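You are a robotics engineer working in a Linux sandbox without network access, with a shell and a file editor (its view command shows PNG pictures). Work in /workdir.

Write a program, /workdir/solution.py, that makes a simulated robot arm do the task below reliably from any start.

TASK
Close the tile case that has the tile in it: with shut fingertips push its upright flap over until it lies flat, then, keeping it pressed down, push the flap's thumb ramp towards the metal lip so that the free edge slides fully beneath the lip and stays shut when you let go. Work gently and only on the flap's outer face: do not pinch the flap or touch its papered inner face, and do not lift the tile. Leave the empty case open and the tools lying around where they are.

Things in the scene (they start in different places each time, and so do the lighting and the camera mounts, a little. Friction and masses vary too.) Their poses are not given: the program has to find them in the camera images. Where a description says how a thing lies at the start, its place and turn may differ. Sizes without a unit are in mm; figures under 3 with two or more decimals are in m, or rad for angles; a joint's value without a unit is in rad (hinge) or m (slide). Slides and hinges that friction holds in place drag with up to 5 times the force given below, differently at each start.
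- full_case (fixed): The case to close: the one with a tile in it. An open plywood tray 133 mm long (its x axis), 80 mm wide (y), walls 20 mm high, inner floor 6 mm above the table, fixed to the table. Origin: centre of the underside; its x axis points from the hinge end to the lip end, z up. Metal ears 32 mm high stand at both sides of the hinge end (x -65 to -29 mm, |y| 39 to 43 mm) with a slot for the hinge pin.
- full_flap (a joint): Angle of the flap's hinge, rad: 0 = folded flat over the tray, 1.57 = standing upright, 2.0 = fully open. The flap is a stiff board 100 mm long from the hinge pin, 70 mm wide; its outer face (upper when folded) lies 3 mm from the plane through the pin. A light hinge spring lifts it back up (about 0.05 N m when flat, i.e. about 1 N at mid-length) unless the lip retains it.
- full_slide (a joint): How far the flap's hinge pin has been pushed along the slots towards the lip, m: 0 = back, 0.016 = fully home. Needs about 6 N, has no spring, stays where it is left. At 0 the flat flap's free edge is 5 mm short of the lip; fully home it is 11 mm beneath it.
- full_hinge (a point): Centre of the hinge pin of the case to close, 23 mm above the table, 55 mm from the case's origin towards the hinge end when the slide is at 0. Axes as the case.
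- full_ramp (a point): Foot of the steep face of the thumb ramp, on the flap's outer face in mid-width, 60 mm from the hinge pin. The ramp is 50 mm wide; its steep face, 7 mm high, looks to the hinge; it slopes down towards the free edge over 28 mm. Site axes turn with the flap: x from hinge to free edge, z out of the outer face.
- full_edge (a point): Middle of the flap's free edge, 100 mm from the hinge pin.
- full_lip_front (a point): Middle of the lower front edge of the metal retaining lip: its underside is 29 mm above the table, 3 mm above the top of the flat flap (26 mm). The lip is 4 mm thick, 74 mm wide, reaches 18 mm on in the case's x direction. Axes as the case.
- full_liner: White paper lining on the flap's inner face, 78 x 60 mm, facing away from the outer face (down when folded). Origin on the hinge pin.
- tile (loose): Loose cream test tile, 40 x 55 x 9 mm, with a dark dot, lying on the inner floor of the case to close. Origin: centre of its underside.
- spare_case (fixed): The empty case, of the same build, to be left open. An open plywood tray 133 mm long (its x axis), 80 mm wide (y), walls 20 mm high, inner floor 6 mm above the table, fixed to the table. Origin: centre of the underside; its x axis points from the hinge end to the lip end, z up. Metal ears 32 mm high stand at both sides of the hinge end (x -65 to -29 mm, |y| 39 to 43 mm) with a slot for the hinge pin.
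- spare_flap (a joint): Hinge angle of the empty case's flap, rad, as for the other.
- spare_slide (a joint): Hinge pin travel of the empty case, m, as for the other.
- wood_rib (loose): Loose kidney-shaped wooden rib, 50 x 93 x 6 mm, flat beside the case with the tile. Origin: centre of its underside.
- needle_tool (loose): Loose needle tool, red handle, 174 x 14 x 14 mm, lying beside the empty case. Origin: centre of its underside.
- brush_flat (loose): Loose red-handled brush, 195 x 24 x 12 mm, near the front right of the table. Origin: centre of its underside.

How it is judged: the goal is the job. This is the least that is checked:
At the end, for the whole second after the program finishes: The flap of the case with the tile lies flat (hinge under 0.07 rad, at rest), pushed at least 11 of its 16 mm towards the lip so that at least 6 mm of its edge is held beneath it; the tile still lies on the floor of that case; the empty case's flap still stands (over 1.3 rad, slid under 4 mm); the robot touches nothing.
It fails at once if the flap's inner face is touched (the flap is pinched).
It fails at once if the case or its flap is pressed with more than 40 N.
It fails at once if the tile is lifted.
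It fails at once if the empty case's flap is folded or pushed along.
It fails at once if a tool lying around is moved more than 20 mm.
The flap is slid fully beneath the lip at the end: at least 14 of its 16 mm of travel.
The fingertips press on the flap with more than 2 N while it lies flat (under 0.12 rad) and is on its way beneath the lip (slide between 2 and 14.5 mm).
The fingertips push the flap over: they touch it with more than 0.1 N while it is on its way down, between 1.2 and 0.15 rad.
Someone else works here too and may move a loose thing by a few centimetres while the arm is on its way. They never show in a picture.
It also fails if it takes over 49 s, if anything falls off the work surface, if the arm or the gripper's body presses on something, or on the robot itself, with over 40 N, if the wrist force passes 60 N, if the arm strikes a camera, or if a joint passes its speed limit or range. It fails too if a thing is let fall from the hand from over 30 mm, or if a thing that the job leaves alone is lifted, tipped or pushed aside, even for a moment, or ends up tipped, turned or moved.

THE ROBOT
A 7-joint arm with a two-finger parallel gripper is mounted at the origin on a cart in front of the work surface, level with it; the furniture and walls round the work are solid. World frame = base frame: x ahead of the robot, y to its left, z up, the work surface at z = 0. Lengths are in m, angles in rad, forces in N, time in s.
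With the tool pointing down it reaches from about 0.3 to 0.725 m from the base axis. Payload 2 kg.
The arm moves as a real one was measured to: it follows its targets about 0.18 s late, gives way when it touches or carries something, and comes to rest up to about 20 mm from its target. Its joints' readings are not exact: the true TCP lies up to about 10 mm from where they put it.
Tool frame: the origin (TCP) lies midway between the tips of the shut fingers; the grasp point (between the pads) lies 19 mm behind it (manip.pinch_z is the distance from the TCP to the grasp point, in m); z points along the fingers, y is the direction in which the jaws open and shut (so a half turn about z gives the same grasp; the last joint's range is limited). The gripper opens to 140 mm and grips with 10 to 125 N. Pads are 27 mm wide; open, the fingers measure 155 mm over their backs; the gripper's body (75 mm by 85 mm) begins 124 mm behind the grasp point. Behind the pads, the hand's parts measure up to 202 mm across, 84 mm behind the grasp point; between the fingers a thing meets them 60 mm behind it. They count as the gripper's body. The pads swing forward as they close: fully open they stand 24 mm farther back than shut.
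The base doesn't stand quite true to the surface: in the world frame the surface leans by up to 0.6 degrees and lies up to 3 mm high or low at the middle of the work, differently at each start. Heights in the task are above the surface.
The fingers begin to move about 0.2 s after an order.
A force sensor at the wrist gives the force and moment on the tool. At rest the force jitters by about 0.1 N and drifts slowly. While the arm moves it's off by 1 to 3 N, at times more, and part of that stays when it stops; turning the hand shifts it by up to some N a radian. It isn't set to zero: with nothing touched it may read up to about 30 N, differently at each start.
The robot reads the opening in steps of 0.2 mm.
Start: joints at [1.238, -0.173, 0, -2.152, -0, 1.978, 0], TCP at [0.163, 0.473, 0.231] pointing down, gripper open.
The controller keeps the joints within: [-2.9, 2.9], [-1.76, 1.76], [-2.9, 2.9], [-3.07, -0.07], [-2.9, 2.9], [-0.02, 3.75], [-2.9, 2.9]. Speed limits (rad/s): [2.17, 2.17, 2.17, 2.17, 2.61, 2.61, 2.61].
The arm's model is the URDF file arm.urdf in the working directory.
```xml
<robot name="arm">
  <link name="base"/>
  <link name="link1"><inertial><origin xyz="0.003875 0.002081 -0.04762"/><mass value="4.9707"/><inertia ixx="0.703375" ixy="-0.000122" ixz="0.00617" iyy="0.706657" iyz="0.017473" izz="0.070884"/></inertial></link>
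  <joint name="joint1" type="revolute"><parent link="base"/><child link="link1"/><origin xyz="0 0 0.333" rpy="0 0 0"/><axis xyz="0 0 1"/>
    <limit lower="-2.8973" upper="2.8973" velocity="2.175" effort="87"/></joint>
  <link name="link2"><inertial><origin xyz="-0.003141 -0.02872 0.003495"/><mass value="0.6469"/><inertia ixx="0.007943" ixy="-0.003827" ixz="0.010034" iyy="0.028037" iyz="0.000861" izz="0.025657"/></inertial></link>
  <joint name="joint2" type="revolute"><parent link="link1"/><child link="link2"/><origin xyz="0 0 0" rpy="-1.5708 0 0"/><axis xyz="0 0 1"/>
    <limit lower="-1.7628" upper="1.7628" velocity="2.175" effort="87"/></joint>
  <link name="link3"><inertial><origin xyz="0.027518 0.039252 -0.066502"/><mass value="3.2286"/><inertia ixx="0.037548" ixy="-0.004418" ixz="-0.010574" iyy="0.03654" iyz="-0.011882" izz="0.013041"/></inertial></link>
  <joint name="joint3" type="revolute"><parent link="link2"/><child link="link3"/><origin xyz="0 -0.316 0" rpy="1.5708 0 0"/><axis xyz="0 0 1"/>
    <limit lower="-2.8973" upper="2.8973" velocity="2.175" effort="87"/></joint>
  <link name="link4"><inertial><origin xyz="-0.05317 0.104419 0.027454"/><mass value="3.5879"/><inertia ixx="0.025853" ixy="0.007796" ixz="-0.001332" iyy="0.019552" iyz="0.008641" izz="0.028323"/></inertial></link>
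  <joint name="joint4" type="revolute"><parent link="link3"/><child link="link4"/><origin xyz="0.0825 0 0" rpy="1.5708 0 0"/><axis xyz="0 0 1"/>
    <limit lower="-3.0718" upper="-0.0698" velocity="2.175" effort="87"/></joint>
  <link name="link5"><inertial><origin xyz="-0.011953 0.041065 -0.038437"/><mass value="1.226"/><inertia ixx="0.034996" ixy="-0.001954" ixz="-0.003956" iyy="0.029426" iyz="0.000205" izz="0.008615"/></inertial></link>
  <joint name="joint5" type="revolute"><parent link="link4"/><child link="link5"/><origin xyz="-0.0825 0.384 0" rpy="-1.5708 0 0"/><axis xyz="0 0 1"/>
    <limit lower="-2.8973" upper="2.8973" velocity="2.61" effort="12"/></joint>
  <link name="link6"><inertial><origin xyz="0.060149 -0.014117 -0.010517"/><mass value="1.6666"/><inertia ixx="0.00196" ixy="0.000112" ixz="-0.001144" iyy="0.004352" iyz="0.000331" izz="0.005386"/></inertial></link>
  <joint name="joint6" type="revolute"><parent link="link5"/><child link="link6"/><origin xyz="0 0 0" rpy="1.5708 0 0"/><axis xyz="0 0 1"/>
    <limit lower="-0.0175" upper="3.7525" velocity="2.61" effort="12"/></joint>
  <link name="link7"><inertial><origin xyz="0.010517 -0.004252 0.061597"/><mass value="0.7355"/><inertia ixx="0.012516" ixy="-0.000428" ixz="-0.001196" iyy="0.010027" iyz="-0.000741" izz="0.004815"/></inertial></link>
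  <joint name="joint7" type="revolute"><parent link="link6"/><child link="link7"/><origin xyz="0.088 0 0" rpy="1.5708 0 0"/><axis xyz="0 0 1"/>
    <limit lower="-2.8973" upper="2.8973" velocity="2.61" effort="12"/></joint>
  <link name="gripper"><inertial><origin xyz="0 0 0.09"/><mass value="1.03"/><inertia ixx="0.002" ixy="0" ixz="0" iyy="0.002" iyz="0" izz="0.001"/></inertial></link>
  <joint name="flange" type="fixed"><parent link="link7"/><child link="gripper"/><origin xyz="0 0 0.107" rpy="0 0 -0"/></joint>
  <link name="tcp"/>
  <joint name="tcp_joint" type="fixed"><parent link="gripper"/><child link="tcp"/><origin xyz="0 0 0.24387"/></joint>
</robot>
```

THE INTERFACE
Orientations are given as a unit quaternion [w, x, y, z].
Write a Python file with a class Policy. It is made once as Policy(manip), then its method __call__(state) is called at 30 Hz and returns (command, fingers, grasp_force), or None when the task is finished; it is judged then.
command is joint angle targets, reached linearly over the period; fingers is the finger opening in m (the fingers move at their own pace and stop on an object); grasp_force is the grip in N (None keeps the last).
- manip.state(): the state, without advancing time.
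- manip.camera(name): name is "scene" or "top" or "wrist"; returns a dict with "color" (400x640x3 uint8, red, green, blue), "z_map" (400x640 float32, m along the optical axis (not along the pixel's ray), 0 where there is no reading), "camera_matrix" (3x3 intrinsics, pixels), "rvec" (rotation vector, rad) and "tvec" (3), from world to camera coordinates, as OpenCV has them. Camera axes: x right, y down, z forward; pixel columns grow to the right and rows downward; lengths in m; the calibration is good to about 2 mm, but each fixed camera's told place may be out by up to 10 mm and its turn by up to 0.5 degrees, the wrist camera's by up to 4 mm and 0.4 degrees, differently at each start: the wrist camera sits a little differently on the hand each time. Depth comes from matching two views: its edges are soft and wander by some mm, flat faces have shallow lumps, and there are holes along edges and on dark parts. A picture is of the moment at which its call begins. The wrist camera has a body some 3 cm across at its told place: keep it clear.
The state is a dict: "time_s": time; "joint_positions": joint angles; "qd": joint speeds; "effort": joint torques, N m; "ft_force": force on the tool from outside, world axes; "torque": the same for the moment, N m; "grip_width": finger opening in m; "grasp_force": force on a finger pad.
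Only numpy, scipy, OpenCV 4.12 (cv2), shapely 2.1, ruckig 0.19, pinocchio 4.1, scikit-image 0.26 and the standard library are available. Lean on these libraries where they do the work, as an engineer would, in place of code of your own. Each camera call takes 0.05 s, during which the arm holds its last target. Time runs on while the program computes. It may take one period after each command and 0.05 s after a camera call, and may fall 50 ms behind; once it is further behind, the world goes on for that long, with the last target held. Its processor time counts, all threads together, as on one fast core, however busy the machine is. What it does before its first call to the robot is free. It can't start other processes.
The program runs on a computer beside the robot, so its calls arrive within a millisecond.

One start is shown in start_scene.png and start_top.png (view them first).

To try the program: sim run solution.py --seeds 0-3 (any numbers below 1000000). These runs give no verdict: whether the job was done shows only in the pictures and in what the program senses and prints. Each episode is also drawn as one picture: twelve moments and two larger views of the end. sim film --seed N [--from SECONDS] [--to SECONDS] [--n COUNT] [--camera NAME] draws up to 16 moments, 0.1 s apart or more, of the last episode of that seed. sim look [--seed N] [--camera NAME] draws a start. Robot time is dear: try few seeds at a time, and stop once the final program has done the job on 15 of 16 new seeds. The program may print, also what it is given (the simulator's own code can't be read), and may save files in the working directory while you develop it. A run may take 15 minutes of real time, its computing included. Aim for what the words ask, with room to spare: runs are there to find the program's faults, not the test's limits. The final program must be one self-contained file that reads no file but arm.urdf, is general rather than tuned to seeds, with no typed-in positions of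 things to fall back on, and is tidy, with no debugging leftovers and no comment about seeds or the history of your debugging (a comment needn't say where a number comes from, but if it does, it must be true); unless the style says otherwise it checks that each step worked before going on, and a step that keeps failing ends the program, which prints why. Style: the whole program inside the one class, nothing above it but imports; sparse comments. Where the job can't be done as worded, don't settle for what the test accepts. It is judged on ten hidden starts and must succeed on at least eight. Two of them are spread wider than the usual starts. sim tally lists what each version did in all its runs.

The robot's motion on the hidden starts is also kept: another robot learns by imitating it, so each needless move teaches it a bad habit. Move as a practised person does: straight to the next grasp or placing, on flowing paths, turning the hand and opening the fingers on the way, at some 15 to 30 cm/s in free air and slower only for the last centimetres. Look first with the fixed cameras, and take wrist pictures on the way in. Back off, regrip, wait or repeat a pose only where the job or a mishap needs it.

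View /workdir/start_scene.png

View /workdir/start_top.png

```bash
cd /workdir; ls -la; sim --help; sim run --help; sim film --help; sim look --help; nproc; python3 -c "import matplotlib; print(matplotlib.__version__)"
```

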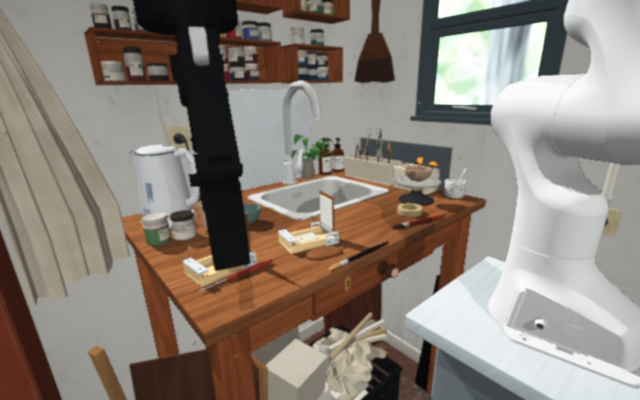

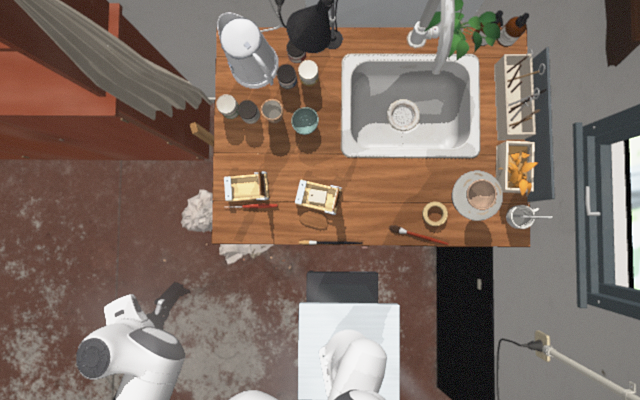

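```text
total 744
drwxr-xr-x  3 agent agent   4096 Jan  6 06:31 .
drwxr-xr-x 23 root  root    4096 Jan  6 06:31 ..
-rw-r--r--  1 agent agent   3564 Jan  1  1970 arm.urdf
drwxr-xr-x  2 agent agent   4096 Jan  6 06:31 pics
-rw-r--r--  1 agent agent 321920 Jan  1  1970 start_scene.png
-rw-r--r--  1 agent agent 421040 Jan  1  1970 start_top.png
usage: sim [-h] {run,look,film,tally} ...

positional arguments:
  {run,look,film,tally}

options:
  -h, --help            show this help message and exit
usage: sim run [-h] [--seeds SEEDS] [--film] program

positional arguments:
  program

options:
  -h, --help     show this help message and exit
  --seeds SEEDS
  --film
usage: sim film [-h] [--seed SEED] [--from START] [--to STOP] [--n N]
                [--camera CAMERA]

options:
  -h, --help       show this help message and exit
  --seed SEED
  --from START
  --to STOP
  --n N
  --camera CAMERA
usage: sim look [-h] [--seed SEED] [--camera CAMERA]

options:
  -h, --help       show this help message and exit
  --seed SEED
  --camera CAMERA
4
Traceback (most recent call last):
  File "<string>", line 1, in <module>
    import matplotlib; print(matplotlib.__version__)
    ^^^^^^^^^^^^^^^^^
ModuleNotFoundError: No module named 'matplotlib'
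```

```bash
cd /workdir; for s in 1 2 3 4 5 6; do sim look --seed $s --camera top; done; sim look --seed 1 --camera wrist; sim look --seed 1 --camera scene; ls pics; python3 -c "import cv2, pinocchio, ruckig, scipy; print('ok')"
```

```text
picture: /workdir/pics/look_1.png
picture: /workdir/pics/look_2.png
picture: /workdir/pics/look_3.png
picture: /workdir/pics/look_4.png
picture: /workdir/pics/look_5.png
picture: /workdir/pics/look_6.png
picture: /workdir/pics/look_7.png
picture: /workdir/pics/look_8.png
look_1.png
look_2.png
look_3.png
look_4.png
look_5.png
look_6.png
look_7.png
look_8.png
ok
```

```bash
cd /workdir; python3 -c "
import cv2,numpy as np
im=[cv2.imread(f'pics/look_{i}.png') for i in range(1,9)]
print([i.shape for i in im])
im=[cv2.resize(i,(640,400)) for i in im]
cv2.imwrite('m.png',np.vstack([np.hstack(im[i:i+2]) for i in range(0,8,2)]))"
```

View /workdir/m.png

```text
[(400, 640, 3), (400, 640, 3), (400, 640, 3), (400, 640, 3), (400, 640, 3), (400, 640, 3), (400, 640, 3), (400, 640, 3)]
```

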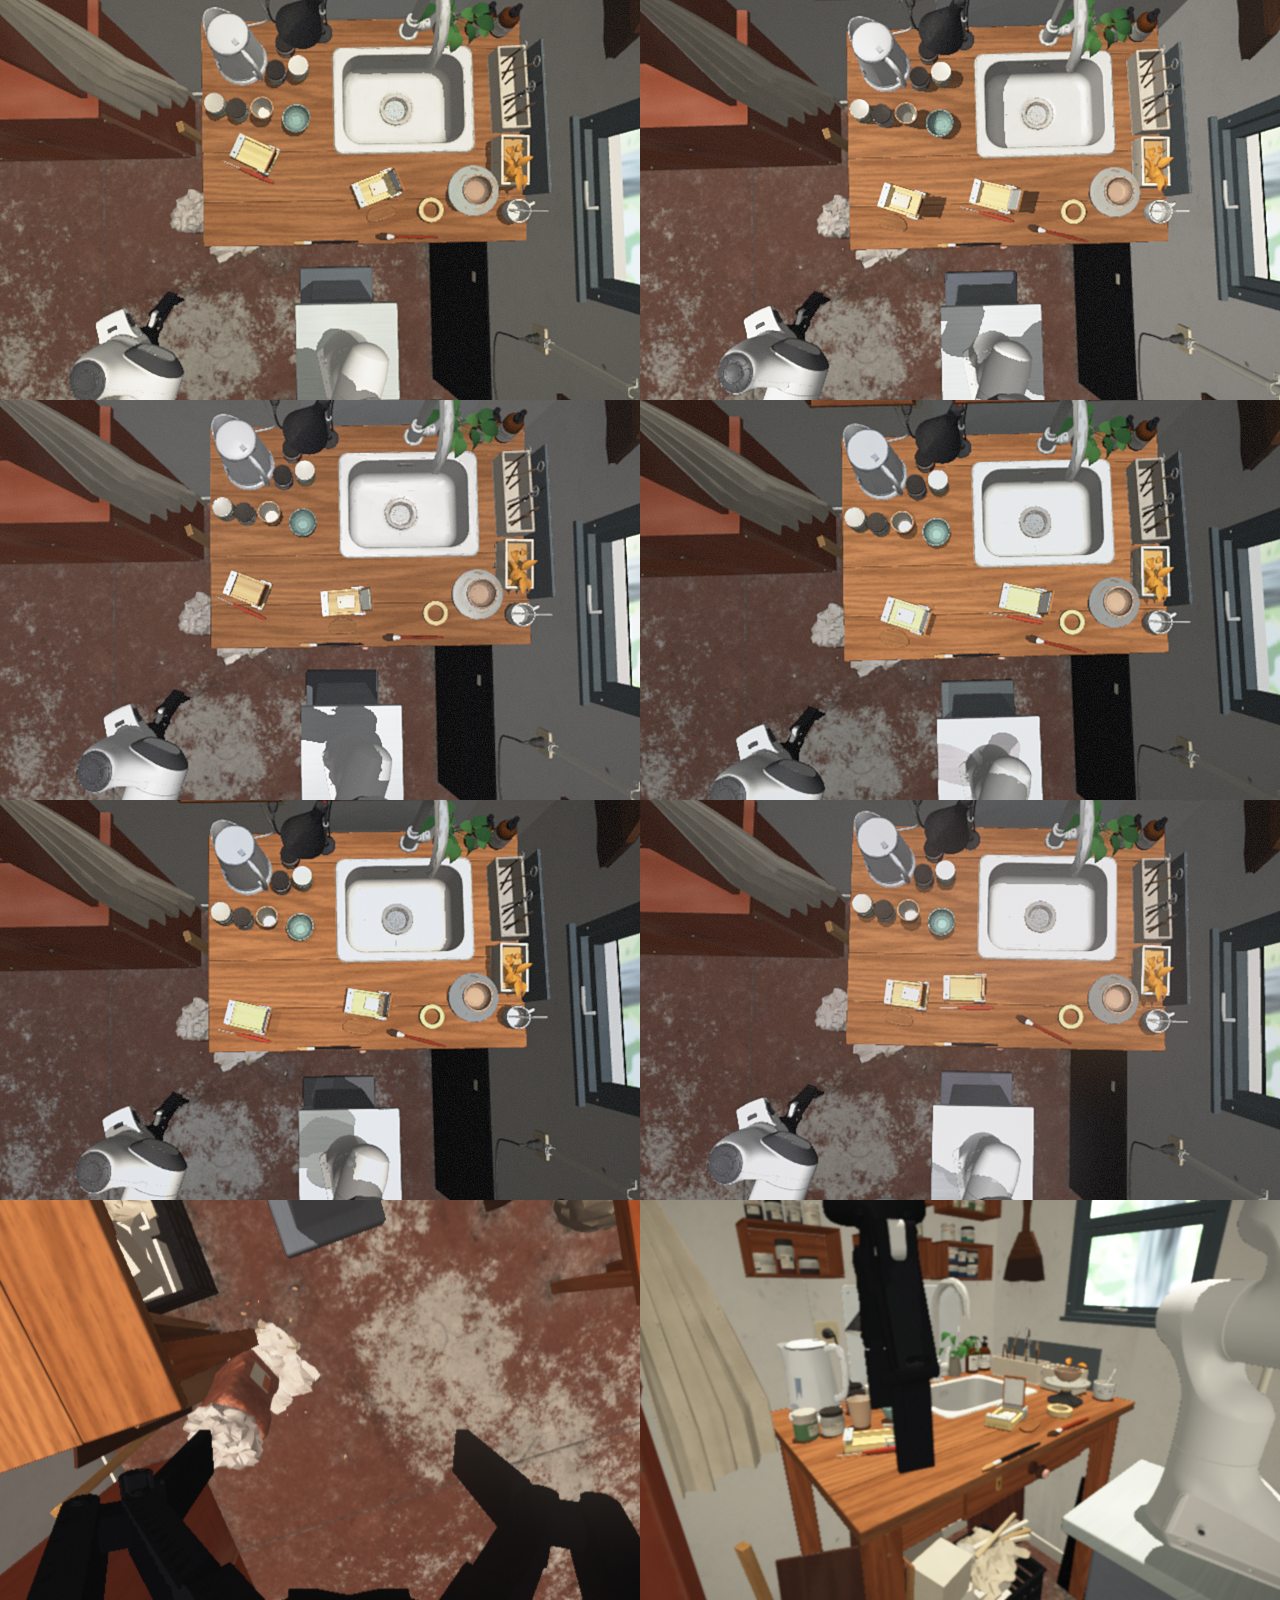

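```bash
cd /workdir; mkdir -p d; cat > dump.py <<'E'
import numpy as np, pickle, glob
class Policy:
    def __init__(s,m):
        s.m=m
    def __call__(s,st):
        d={n:s.m.camera(n) for n in ('top','scene','wrist')}
        d['st']=st
        k=len(glob.glob('/workdir/d/s*.pkl'))
        pickle.dump(d,open(f'/workdir/d/s{k}.pkl','wb'))
        print(k,st, [a for a in dir(s.m) if a[0]!='_'], s.m.pinch_z)
        return None
E
sim run dump.py --seeds 0-5; ls d
```

```text
seed 0: ran (1.77 s, 0.32 s of it while the program computed)
  peaks (forces smoothed over 0.04 s; joint_speed as a share of its limit): {'wrist_N': 0.05, 'joint_speed': 0.0}
  printed:
    3 {'time_s': 0.0, 'joint_positions': array([ 1.23799508e+00, -1.67699184e-01,  9.61116401e-06, -2.15102045e+00,
           -3.20595290e-07,  1.97848477e+00,  9.41696223e-06]), 'qd': array([-1.22009876e-03, -6.37622805e-05, -1.10582354e-03, -8.85352902e-06,
            5.13918285e-04,  2.06836507e-03,  2.90990974e-04]), 'effort': array([-9.80032203e-02, -2.65709478e+01, -2.07499651e-01,  2.42551070e+01,
            6.49091068e-01,  2.62257380e+00, -8.59296381e-03]), 'ft_force': array([  4.87945165,   9.34148004, -15.64462938]), 'torque': array([ 0.23827379, -0.30425048, -0.10895073]), 'grasp_force': 0.0, 'grip_width': 0.13994399999999999} ['Unreachable', 'camera', 'pinch_z', 'state'] 0.0188
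seed 1: ran (1.82 s, 0.38 s of it while the program computed)
  peaks (forces smoothed over 0.04 s; joint_speed as a share of its limit): {'wrist_N': 0.04, 'joint_speed': 0.0}
  printed:
    2 {'time_s': 0.0, 'joint_positions': array([ 1.23800096e+00, -1.67667933e-01,  1.36367136e-06, -2.15102418e+00,
            1.20566052e-06,  1.97850657e+00, -2.65749835e-06]), 'qd': array([-1.12563644e-03,  3.77372298e-05,  1.37486028e-03,  1.22087006e-03,
            8.33010473e-04,  9.90014842e-04,  3.94070724e-04]), 'effort': array([-2.46854231e-01, -2.62801170e+01, -3.62107738e-01,  2.43630587e+01,
            6.90528630e-01,  2.66314594e+00, -8.70288295e-03]), 'ft_force': array([ 1.38092695, -8.93176197, -4.03488768]), 'torque': array([-0.10133051,  0.02421859, -0.10220434]), 'grasp_force': 0.0, 'grip_width': 0.13994399999999999} ['Unreachable', 'camera', 'pinch_z', 'state'] 0.0188
seed 2: ran (1.87 s, 0.42 s of it while the program computed)
  peaks (forces smoothed over 0.04 s; joint_speed as a share of its limit): {'wrist_N': 0.05, 'joint_speed': 0.0}
  printed:
    1 {'time_s': 0.0, 'joint_positions': array([ 1.23800924e+00, -1.67699107e-01,  5.13617414e-06, -2.15102144e+00,
           -5.30485922e-06,  1.97850499e+00,  1.47798895e-06]), 'qd': array([ 0.00093729,  0.00037733,  0.0006821 , -0.0016702 ,  0.00034422,
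            0.00045165,  0.00013038]), 'effort': array([ -0.06105237, -26.62154919,  -0.21518306,  24.24328334,
             0.66384126,   2.62111724,  -0.06342409]), 'ft_force': array([ -0.36515322,  -3.38196974, -13.43278564]), 'torque': array([ 0.11144238,  0.1906248 , -0.05213473]), 'grasp_force': 0.0, 'grip_width': 0.13994399999999999} ['Unreachable', 'camera', 'pinch_z', 'state'] 0.0188
seed 3: ran (1.87 s, 0.42 s of it while the program computed)
  peaks (forces smoothed over 0.04 s; joint_speed as a share of its limit): {'wrist_N': 0.05, 'joint_speed': 0.0}
  printed:
    0 {'time_s': 0.0, 'joint_positions': array([ 1.23800358e+00, -1.67696658e-01, -1.74032150e-05, -2.15102207e+00,
            9.68146746e-06,  1.97849732e+00,  3.39438923e-06]), 'qd': array([ 0.00023016,  0.00036076,  0.0001405 , -0.00048679,  0.00018281,
           -0.00068701, -0.00016843]), 'effort': array([ 2.24563796e-01, -2.65662035e+01,  8.56546378e-02,  2.42031794e+01,
            6.72545594e-01,  2.65268320e+00,  1.08626837e-04]), 'ft_force': array([4.41721319, 0.00835177, 0.46351627]), 'torque': array([ 0.00132676, -0.06198733, -0.03439379]), 'grasp_force': 0.0, 'grip_width': 0.13994399999999999} ['Unreachable', 'camera', 'pinch_z', 'state'] 0.0188
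seed 4: ran (1.45 s)
  peaks (forces smoothed over 0.04 s; joint_speed as a share of its limit): {'wrist_N': 0.05, 'joint_speed': 0.0}
  printed:
    4 {'time_s': 0.0, 'joint_positions': array([ 1.23800288e+00, -1.67666406e-01,  3.40472466e-06, -2.15101409e+00,
            2.61071141e-06,  1.97850338e+00, -9.85984340e-06]), 'qd': array([-0.00036869, -0.00057267, -0.0004499 ,  0.00037165,  0.00067431,
           -0.00022997, -0.00020689]), 'effort': array([ -0.16765372, -26.35764851,  -0.34934099,  24.31405575,
             0.63800741,   2.71445428,  -0.07501072]), 'ft_force': array([-11.02306278,  -0.9457012 ,  -3.32065678]), 'torque': array([ 0.01751207,  0.33706528, -0.12174605]), 'grasp_force': 0.0, 'grip_width': 0.13994399999999999} ['Unreachable', 'camera', 'pinch_z', 'state'] 0.0188
seed 5: ran (1.45 s)
  peaks (forces smoothed over 0.04 s; joint_speed as a share of its limit): {'wrist_N': 0.03, 'joint_speed': 0.0}
  printed:
    5 {'time_s': 0.0, 'joint_positions': array([ 1.23800380e+00, -1.67708458e-01,  1.81903426e-06, -2.15103205e+00,
            3.93116828e-06,  1.97848817e+00, -1.16390366e-05]), 'qd': array([-0.00060693, -0.00116233,  0.00062968,  0.00017857,  0.00083599,
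           -0.00189133, -0.00074342]), 'effort': array([-8.23269258e-02, -2.67008017e+01, -2.31834613e-01,  2.41682704e+01,
            6.27611587e-01,  2.60638179e+00,  1.20158093e-02]), 'ft_force': array([  2.12231609, -10.9818742 ,  -2.15283188]), 'torque': array([-0.6355004 , -0.21344258,  0.47467279]), 'grasp_force': 0.0, 'grip_width': 0.13994399999999999} ['Unreachable', 'camera', 'pinch_z', 'state'] 0.0188
6 run
s0.pkl
s1.pkl
s2.pkl
s3.pkl
s4.pkl
s5.pkl
```

```bash
cd /workdir; cat > u.py <<'E'
import numpy as np, pickle, cv2, pinocchio as pin
np.set_printoptions(precision=4,suppress=True,linewidth=160)
def cloud(c):
    K=np.array(c['camera_matrix']);R=cv2.Rodrigues(np.array(c['rvec'],float))[0];t=np.ravel(c['tvec'])
    z=c['z_map'];v,u=np.indices(z.shape)
    P=np.stack([(u-K[0,2])/K[0,0]*z,(v-K[1,2])/K[1,1]*z,z],-1)
    return (P-t)@R
def pose(c):
    R=cv2.Rodrigues(np.array(c['rvec'],float))[0];t=np.ravel(c['tvec']);return R.T,-R.T@t
M=pin.buildModelFromUrdf('arm.urdf');D=M.createData();F=M.getFrameId('tcp')
def fk(q):
    pin.framesForwardKinematics(M,D,np.array(q));return D.oMf[F].rotation.copy(),D.oMf[F].translation.copy()
E
python3 -c "
from u import *
rows=[]
for k in range(6):
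    d=pickle.load(open(f'd/s{k}.pkl','rb'))
    if k<2:
      for n in ('top','scene','wrist'):
        print(n,d[n]['camera_matrix'],*pose(d[n]),sep='\n')
    R,p=fk(d['st']['joint_positions']);Rc,pc=pose(d['wrist'])
    print('wrist in tool',R.T@(pc-p),R.T@Rc if k==0 else '')
    c=d['top'];P=cloud(c)
    sl=np.s_[120:260,195:455]
    h=np.clip((P[...,2]+.01)/.14*255,0,255).astype('uint8');h=cv2.applyColorMap(h,cv2.COLORMAP_TURBO);h[c['z_map']==0]=0
    rows.append(cv2.resize(np.hstack([c['color'][...,::-1][sl],h[sl]]),None,fx=3.5,fy=3.5,interpolation=cv2.INTER_NEAREST))
print(R,p)
cv2.imwrite('m.png',np.vstack(rows[:3]))
cv2.imwrite('m2.png',np.vstack(rows[3:]))
"
```

View /workdir/m.png

View /workdir/m2.png

```text
top
[[446.7221   0.     321.9035]
 [  0.     446.7221 198.9064]
 [  0.       0.       1.    ]]
[[-0.0123 -0.9987  0.0501]
 [-0.9999  0.0125  0.0031]
 [-0.0038 -0.0501 -0.9987]]
[0.4176 0.0733 1.4289]
scene
[[331.8974   0.     315.6717]
 [  0.     331.8974 204.4475]
 [  0.       0.       1.    ]]
[[-0.6395 -0.2565  0.7247]
 [-0.7686  0.1954 -0.6091]
 [ 0.0146 -0.9466 -0.3221]]
[-0.1114  0.5986  0.3714]
wrist
[[365.2892   0.     321.6105]
 [  0.     365.2892 196.9193]
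 [  0.       0.       1.    ]]
[[-0.9449  0.3184  0.0756]
 [ 0.3273  0.9197  0.2171]
 [-0.0005  0.2299 -0.9732]]
[0.1457 0.3948 0.4539]
wrist in tool [-0.0801  0.0087 -0.2248] [[ 0.0006  0.9721  0.2346]
 [-1.      0.0005  0.0006]
 [ 0.0005 -0.2346  0.9721]]
top
[[446.7221   0.     321.9035]
 [  0.     446.7221 198.9064]
 [  0.       0.       1.    ]]
[[-0.03   -0.9979  0.058 ]
 [-0.9995  0.0307  0.0108]
 [-0.0126 -0.0577 -0.9983]]
[0.4145 0.0676 1.4371]
scene
[[331.8974   0.     315.6717]
 [  0.     331.8974 204.4475]
 [  0.       0.       1.    ]]
[[-0.6549 -0.2557  0.7112]
 [-0.7557  0.2302 -0.6131]
 [-0.0069 -0.939  -0.344 ]]
[-0.1192  0.5845  0.3755]
wrist
[[365.2892   0.     321.6105]
 [  0.     365.2892 196.9193]
 [  0.       0.       1.    ]]
[[-0.9449  0.3184  0.0756]
 [ 0.3272  0.9197  0.2171]
 [-0.0005  0.2299 -0.9732]]
[0.1457 0.3948 0.4538]
wrist in tool [-0.0801  0.0087 -0.2248] 
wrist in tool [-0.0801  0.0087 -0.2248] 
wrist in tool [-0.0801  0.0087 -0.2248] 
wrist in tool [-0.0801  0.0087 -0.2248] 
wrist in tool [-0.0801  0.0087 -0.2248] 
[[ 0.3267  0.9451 -0.0016]
 [ 0.9451 -0.3267 -0.0046]
 [-0.0048 -0.     -1.    ]] [0.1633 0.4723 0.2287]
```

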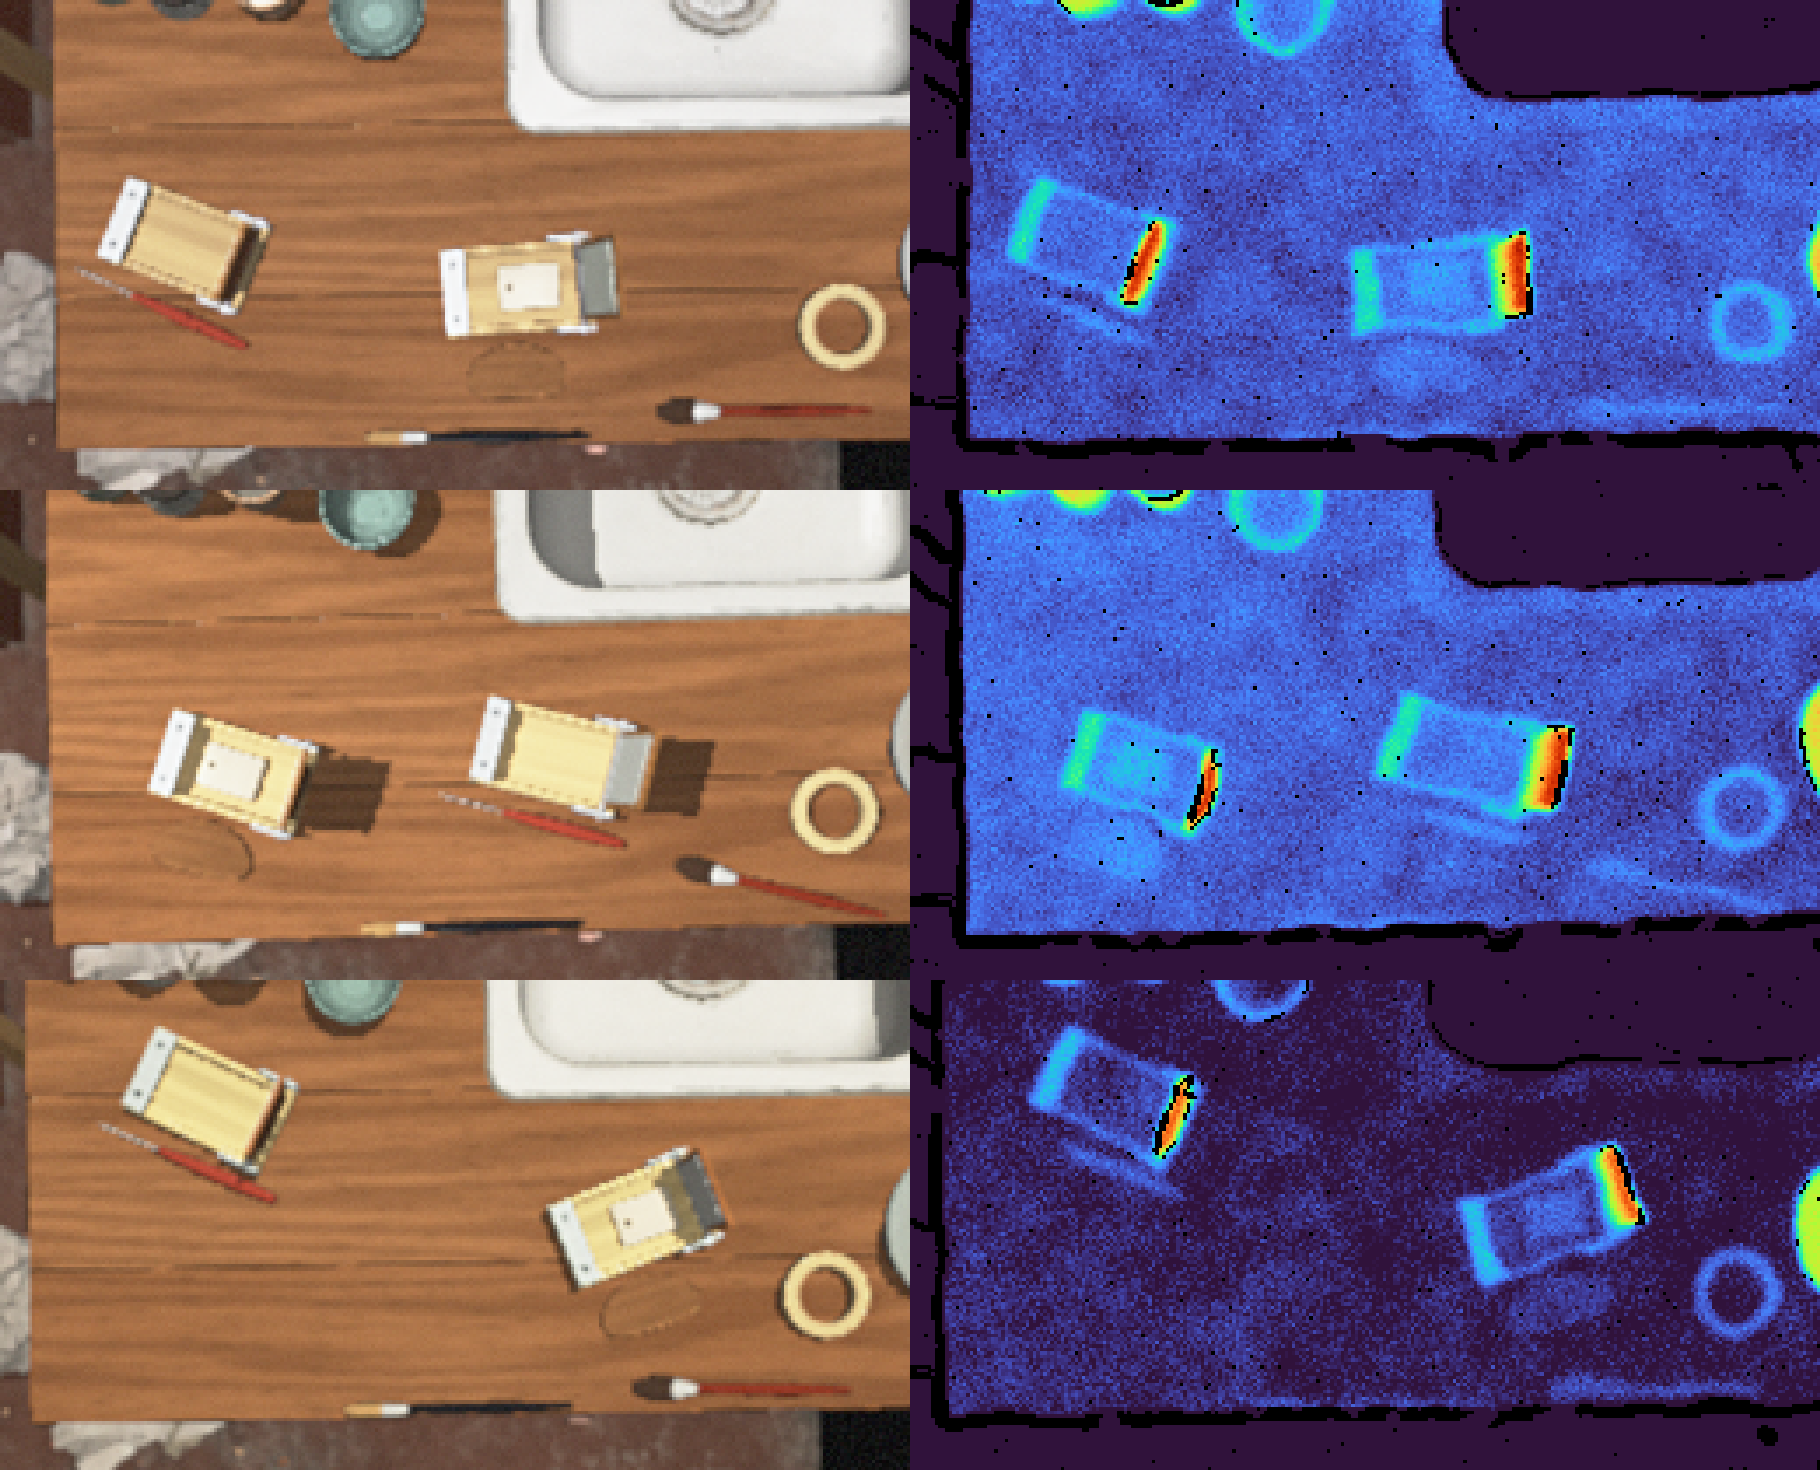

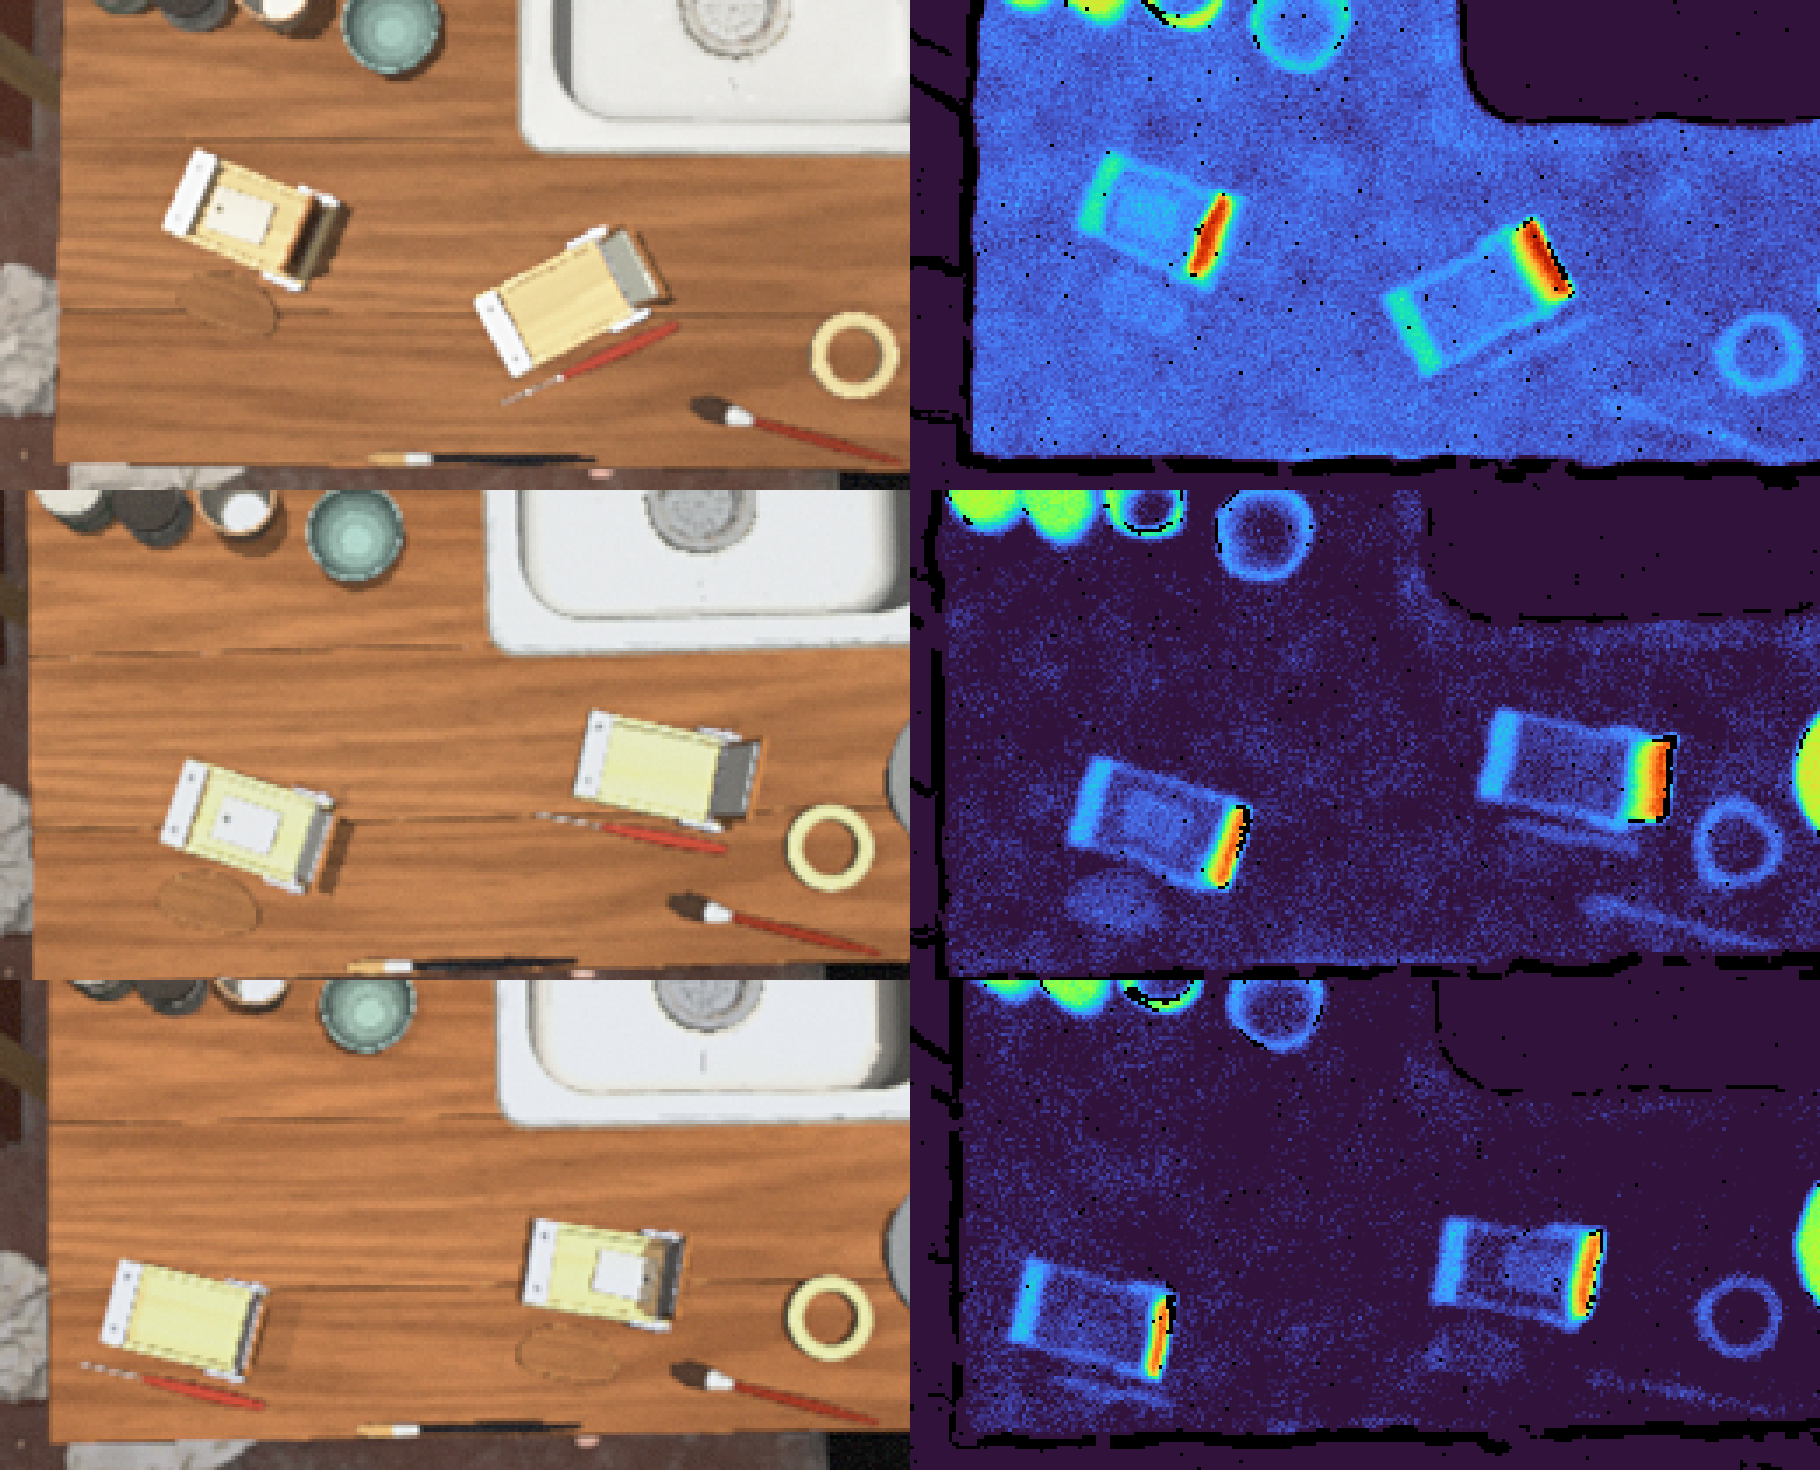

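```bash
cd /workdir; cat > per.py <<'E'
from u import *
import time
from scipy.optimize import least_squares
from scipy.ndimage import gaussian_filter
CELL=.004
def template(yaw):
    g=np.arange(-24,25)*CELL
    X,Y=np.meshgrid(g,g,indexing='ij')
    x=X*np.cos(yaw)+Y*np.sin(yaw); y=abs(-X*np.sin(yaw)+Y*np.cos(yaw))
    h=np.zeros_like(x)
    h[(abs(x)<.0665)&(y<.04)]=.02
    h[(abs(x)<.061)&(y<.035)]=.008
    h[(abs(x-.059)<.009)&(y<.037)]=.033
    h[(abs(x+.058)<.012)&(y<.04)]=.045
    w=((abs(x)<.082)&(y<.056)).astype('f4')
    return gaussian_filter(h,.8).astype('f4'),w
T=[(a,*template(a)) for a in np.radians(np.arange(0,360,8))]
def find(c):
    P=cloud(c);ok=(c['z_map']>0)&(P[...,0]>.25)&(P[...,0]<.8)&(abs(P[...,1])<.6)
    P=P[ok];col=c['color'][ok]
    Q=P[abs(P[:,2])<.03][::7];A=np.c_[Q[:,:2],np.ones(len(Q))];pl=np.array([0,0,np.median(Q[:,2])])
    for tol in (.012,.006,.004):
        m=abs(A@pl-Q[:,2])<tol;pl=np.linalg.lstsq(A[m],Q[m,2],rcond=None)[0]
    P[:,2]-=P[:,:2]@pl[:2]+pl[2]
    o=np.array([.2,-.65]);ij=np.round((P[:,:2]-o)/CELL).astype(int)
    H=np.zeros((165,326),'f4');np.maximum.at(H,tuple(ij.T),np.clip(P[:,2],0,.045).astype('f4'))
    S=np.array([cv2.matchTemplate(H*H,w,cv2.TM_CCORR)-2*cv2.matchTemplate(H,h*w,cv2.TM_CCORR)+(h*h*w).sum() for a,h,w in T])/(T[0][1]**2*T[0][2]).sum()
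    B=S.min(0);out=[]
    for k in range(4):
        i,j=np.unravel_index(B.argmin(),B.shape)
        out.append((B[i,j],*(o+(np.array([i,j])+24)*CELL),T[S[:,i,j].argmin()][0]))
        cv2.circle(B,(int(j),int(i)),20,9,-1)
    return P,col,pl,out
if __name__=='__main__':
  for k in range(6):
    d=pickle.load(open(f'd/s{k}.pkl','rb'));t=time.process_time()
    P,col,pl,out=find(d['top']);print(k,time.process_time()-t,pl);print(np.array(out))
    for s,x,y,a in out[:2]:
        L=(P[:,:2]-[x,y])@np.array([[np.cos(a),-np.sin(a)],[np.sin(a),np.cos(a)]])
        m=(L[:,0]>-.035)&(L[:,0]<.038)&(abs(L[:,1])<.022)&(P[:,2]<.025)
        c=col[m].astype(float);print('   ',np.percentile(P[m,2],[25,50,75]),np.mean(c[:,2]/c[:,0]>.8),np.percentile(c[:,2]/c[:,0],[10,50,90]))
    m=(P[:,1]<-.28)&(P[:,1]>-.45)&(P[:,0]<.55);print('right max',P[m,2].max())
E
python3 per.py
```

```text
0 0.6517393930000002 [ 0.0078 -0.0032  0.0003]
[[ 0.3097  0.48    0.006   1.6755]
 [ 0.3851  0.524   0.314   1.2566]
 [ 0.4384  0.472   0.126   1.6755]
 [ 0.4753  0.488  -0.114   4.7473]]
    [0.0082 0.0111 0.0137] 0.69375 [0.6321 0.9252 0.951 ]
    [0.0022 0.0046 0.0065] 0.0 [0.6171 0.6356 0.6524]
right max 0.11308870497278581
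1 0.23411907199999993 [0.008  0.009  0.0003]
[[ 0.3817  0.504  -0.018   1.2566]
 [ 0.4092  0.54    0.098   1.2566]
 [ 0.4596  0.496   0.274   4.3284]
 [ 0.4651  0.536   0.382   1.2566]]
    [0.0034 0.0063 0.0086] 0.0 [0.6872 0.709  0.7224]
    [-0.0008  0.0013  0.0034] 0.0 [0.4309 0.4412 0.454 ]
right max 0.11239375298701748
2 0.233708123 [-0.0075  0.0046 -0.0043]
[[ 0.3192  0.504  -0.086   5.0265]
 [ 0.4363  0.62    0.29    4.3284]
 [ 0.4422  0.472   0.026   1.8151]
 [ 0.4821  0.664   0.398   1.2566]]
    [0.0073 0.0112 0.0148] 0.549079754601227 [0.6234 0.8184 0.8926]
    [0.0024 0.005  0.0079] 0.0 [0.6123 0.634  0.6556]
right max 0.11180154703398307
3 0.22706515199999977 [0.0003 0.0051 0.005 ]
[[ 0.2232  0.492  -0.01    2.0944]
 [ 0.2978  0.568   0.27    1.117 ]
 [ 0.4233  0.436   0.09    2.0944]
 [ 0.4945  0.608   0.374   1.2566]]
    [0.0029 0.0051 0.0071] 0.0 [0.6624 0.6778 0.6983]
    [0.0084 0.0116 0.0147] 0.6517571884984026 [0.6641 0.9177 0.9429]
right max 0.11225728016788676
4 0.21330628700000043 [-0.0071 -0.0017 -0.0049]
[[ 0.2758  0.508  -0.114   1.3963]
 [ 0.3897  0.468   0.246   1.2566]
 [ 0.4294  0.536  -0.002   1.2566]
 [ 0.4393  0.508   0.362   1.2566]]
    [0.0027 0.0048 0.0073] 0.6050156739811913 [0.7694 0.8052 0.8262]
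    [0.0087 0.0124 0.0146] 0.850609756097561 [0.7903 1.     1.0217]
right max 0.11587321619688586
5 0.2113498810000003 [-0.0026  0.0085 -0.0105]
[[ 0.3639  0.484  -0.066   1.3963]
 [ 0.4201  0.448   0.314   1.3963]
 [ 0.4242  0.512   0.046   1.2566]
 [ 0.5065  0.484   0.43    1.2566]]
    [0.0059 0.0101 0.0135] 0.5686900958466453 [0.7375 0.9556 1.0304]
    [0.0034 0.0054 0.0075] 0.00641025641025641 [0.7391 0.7706 0.7913]
right max 0.11294669154411403
```

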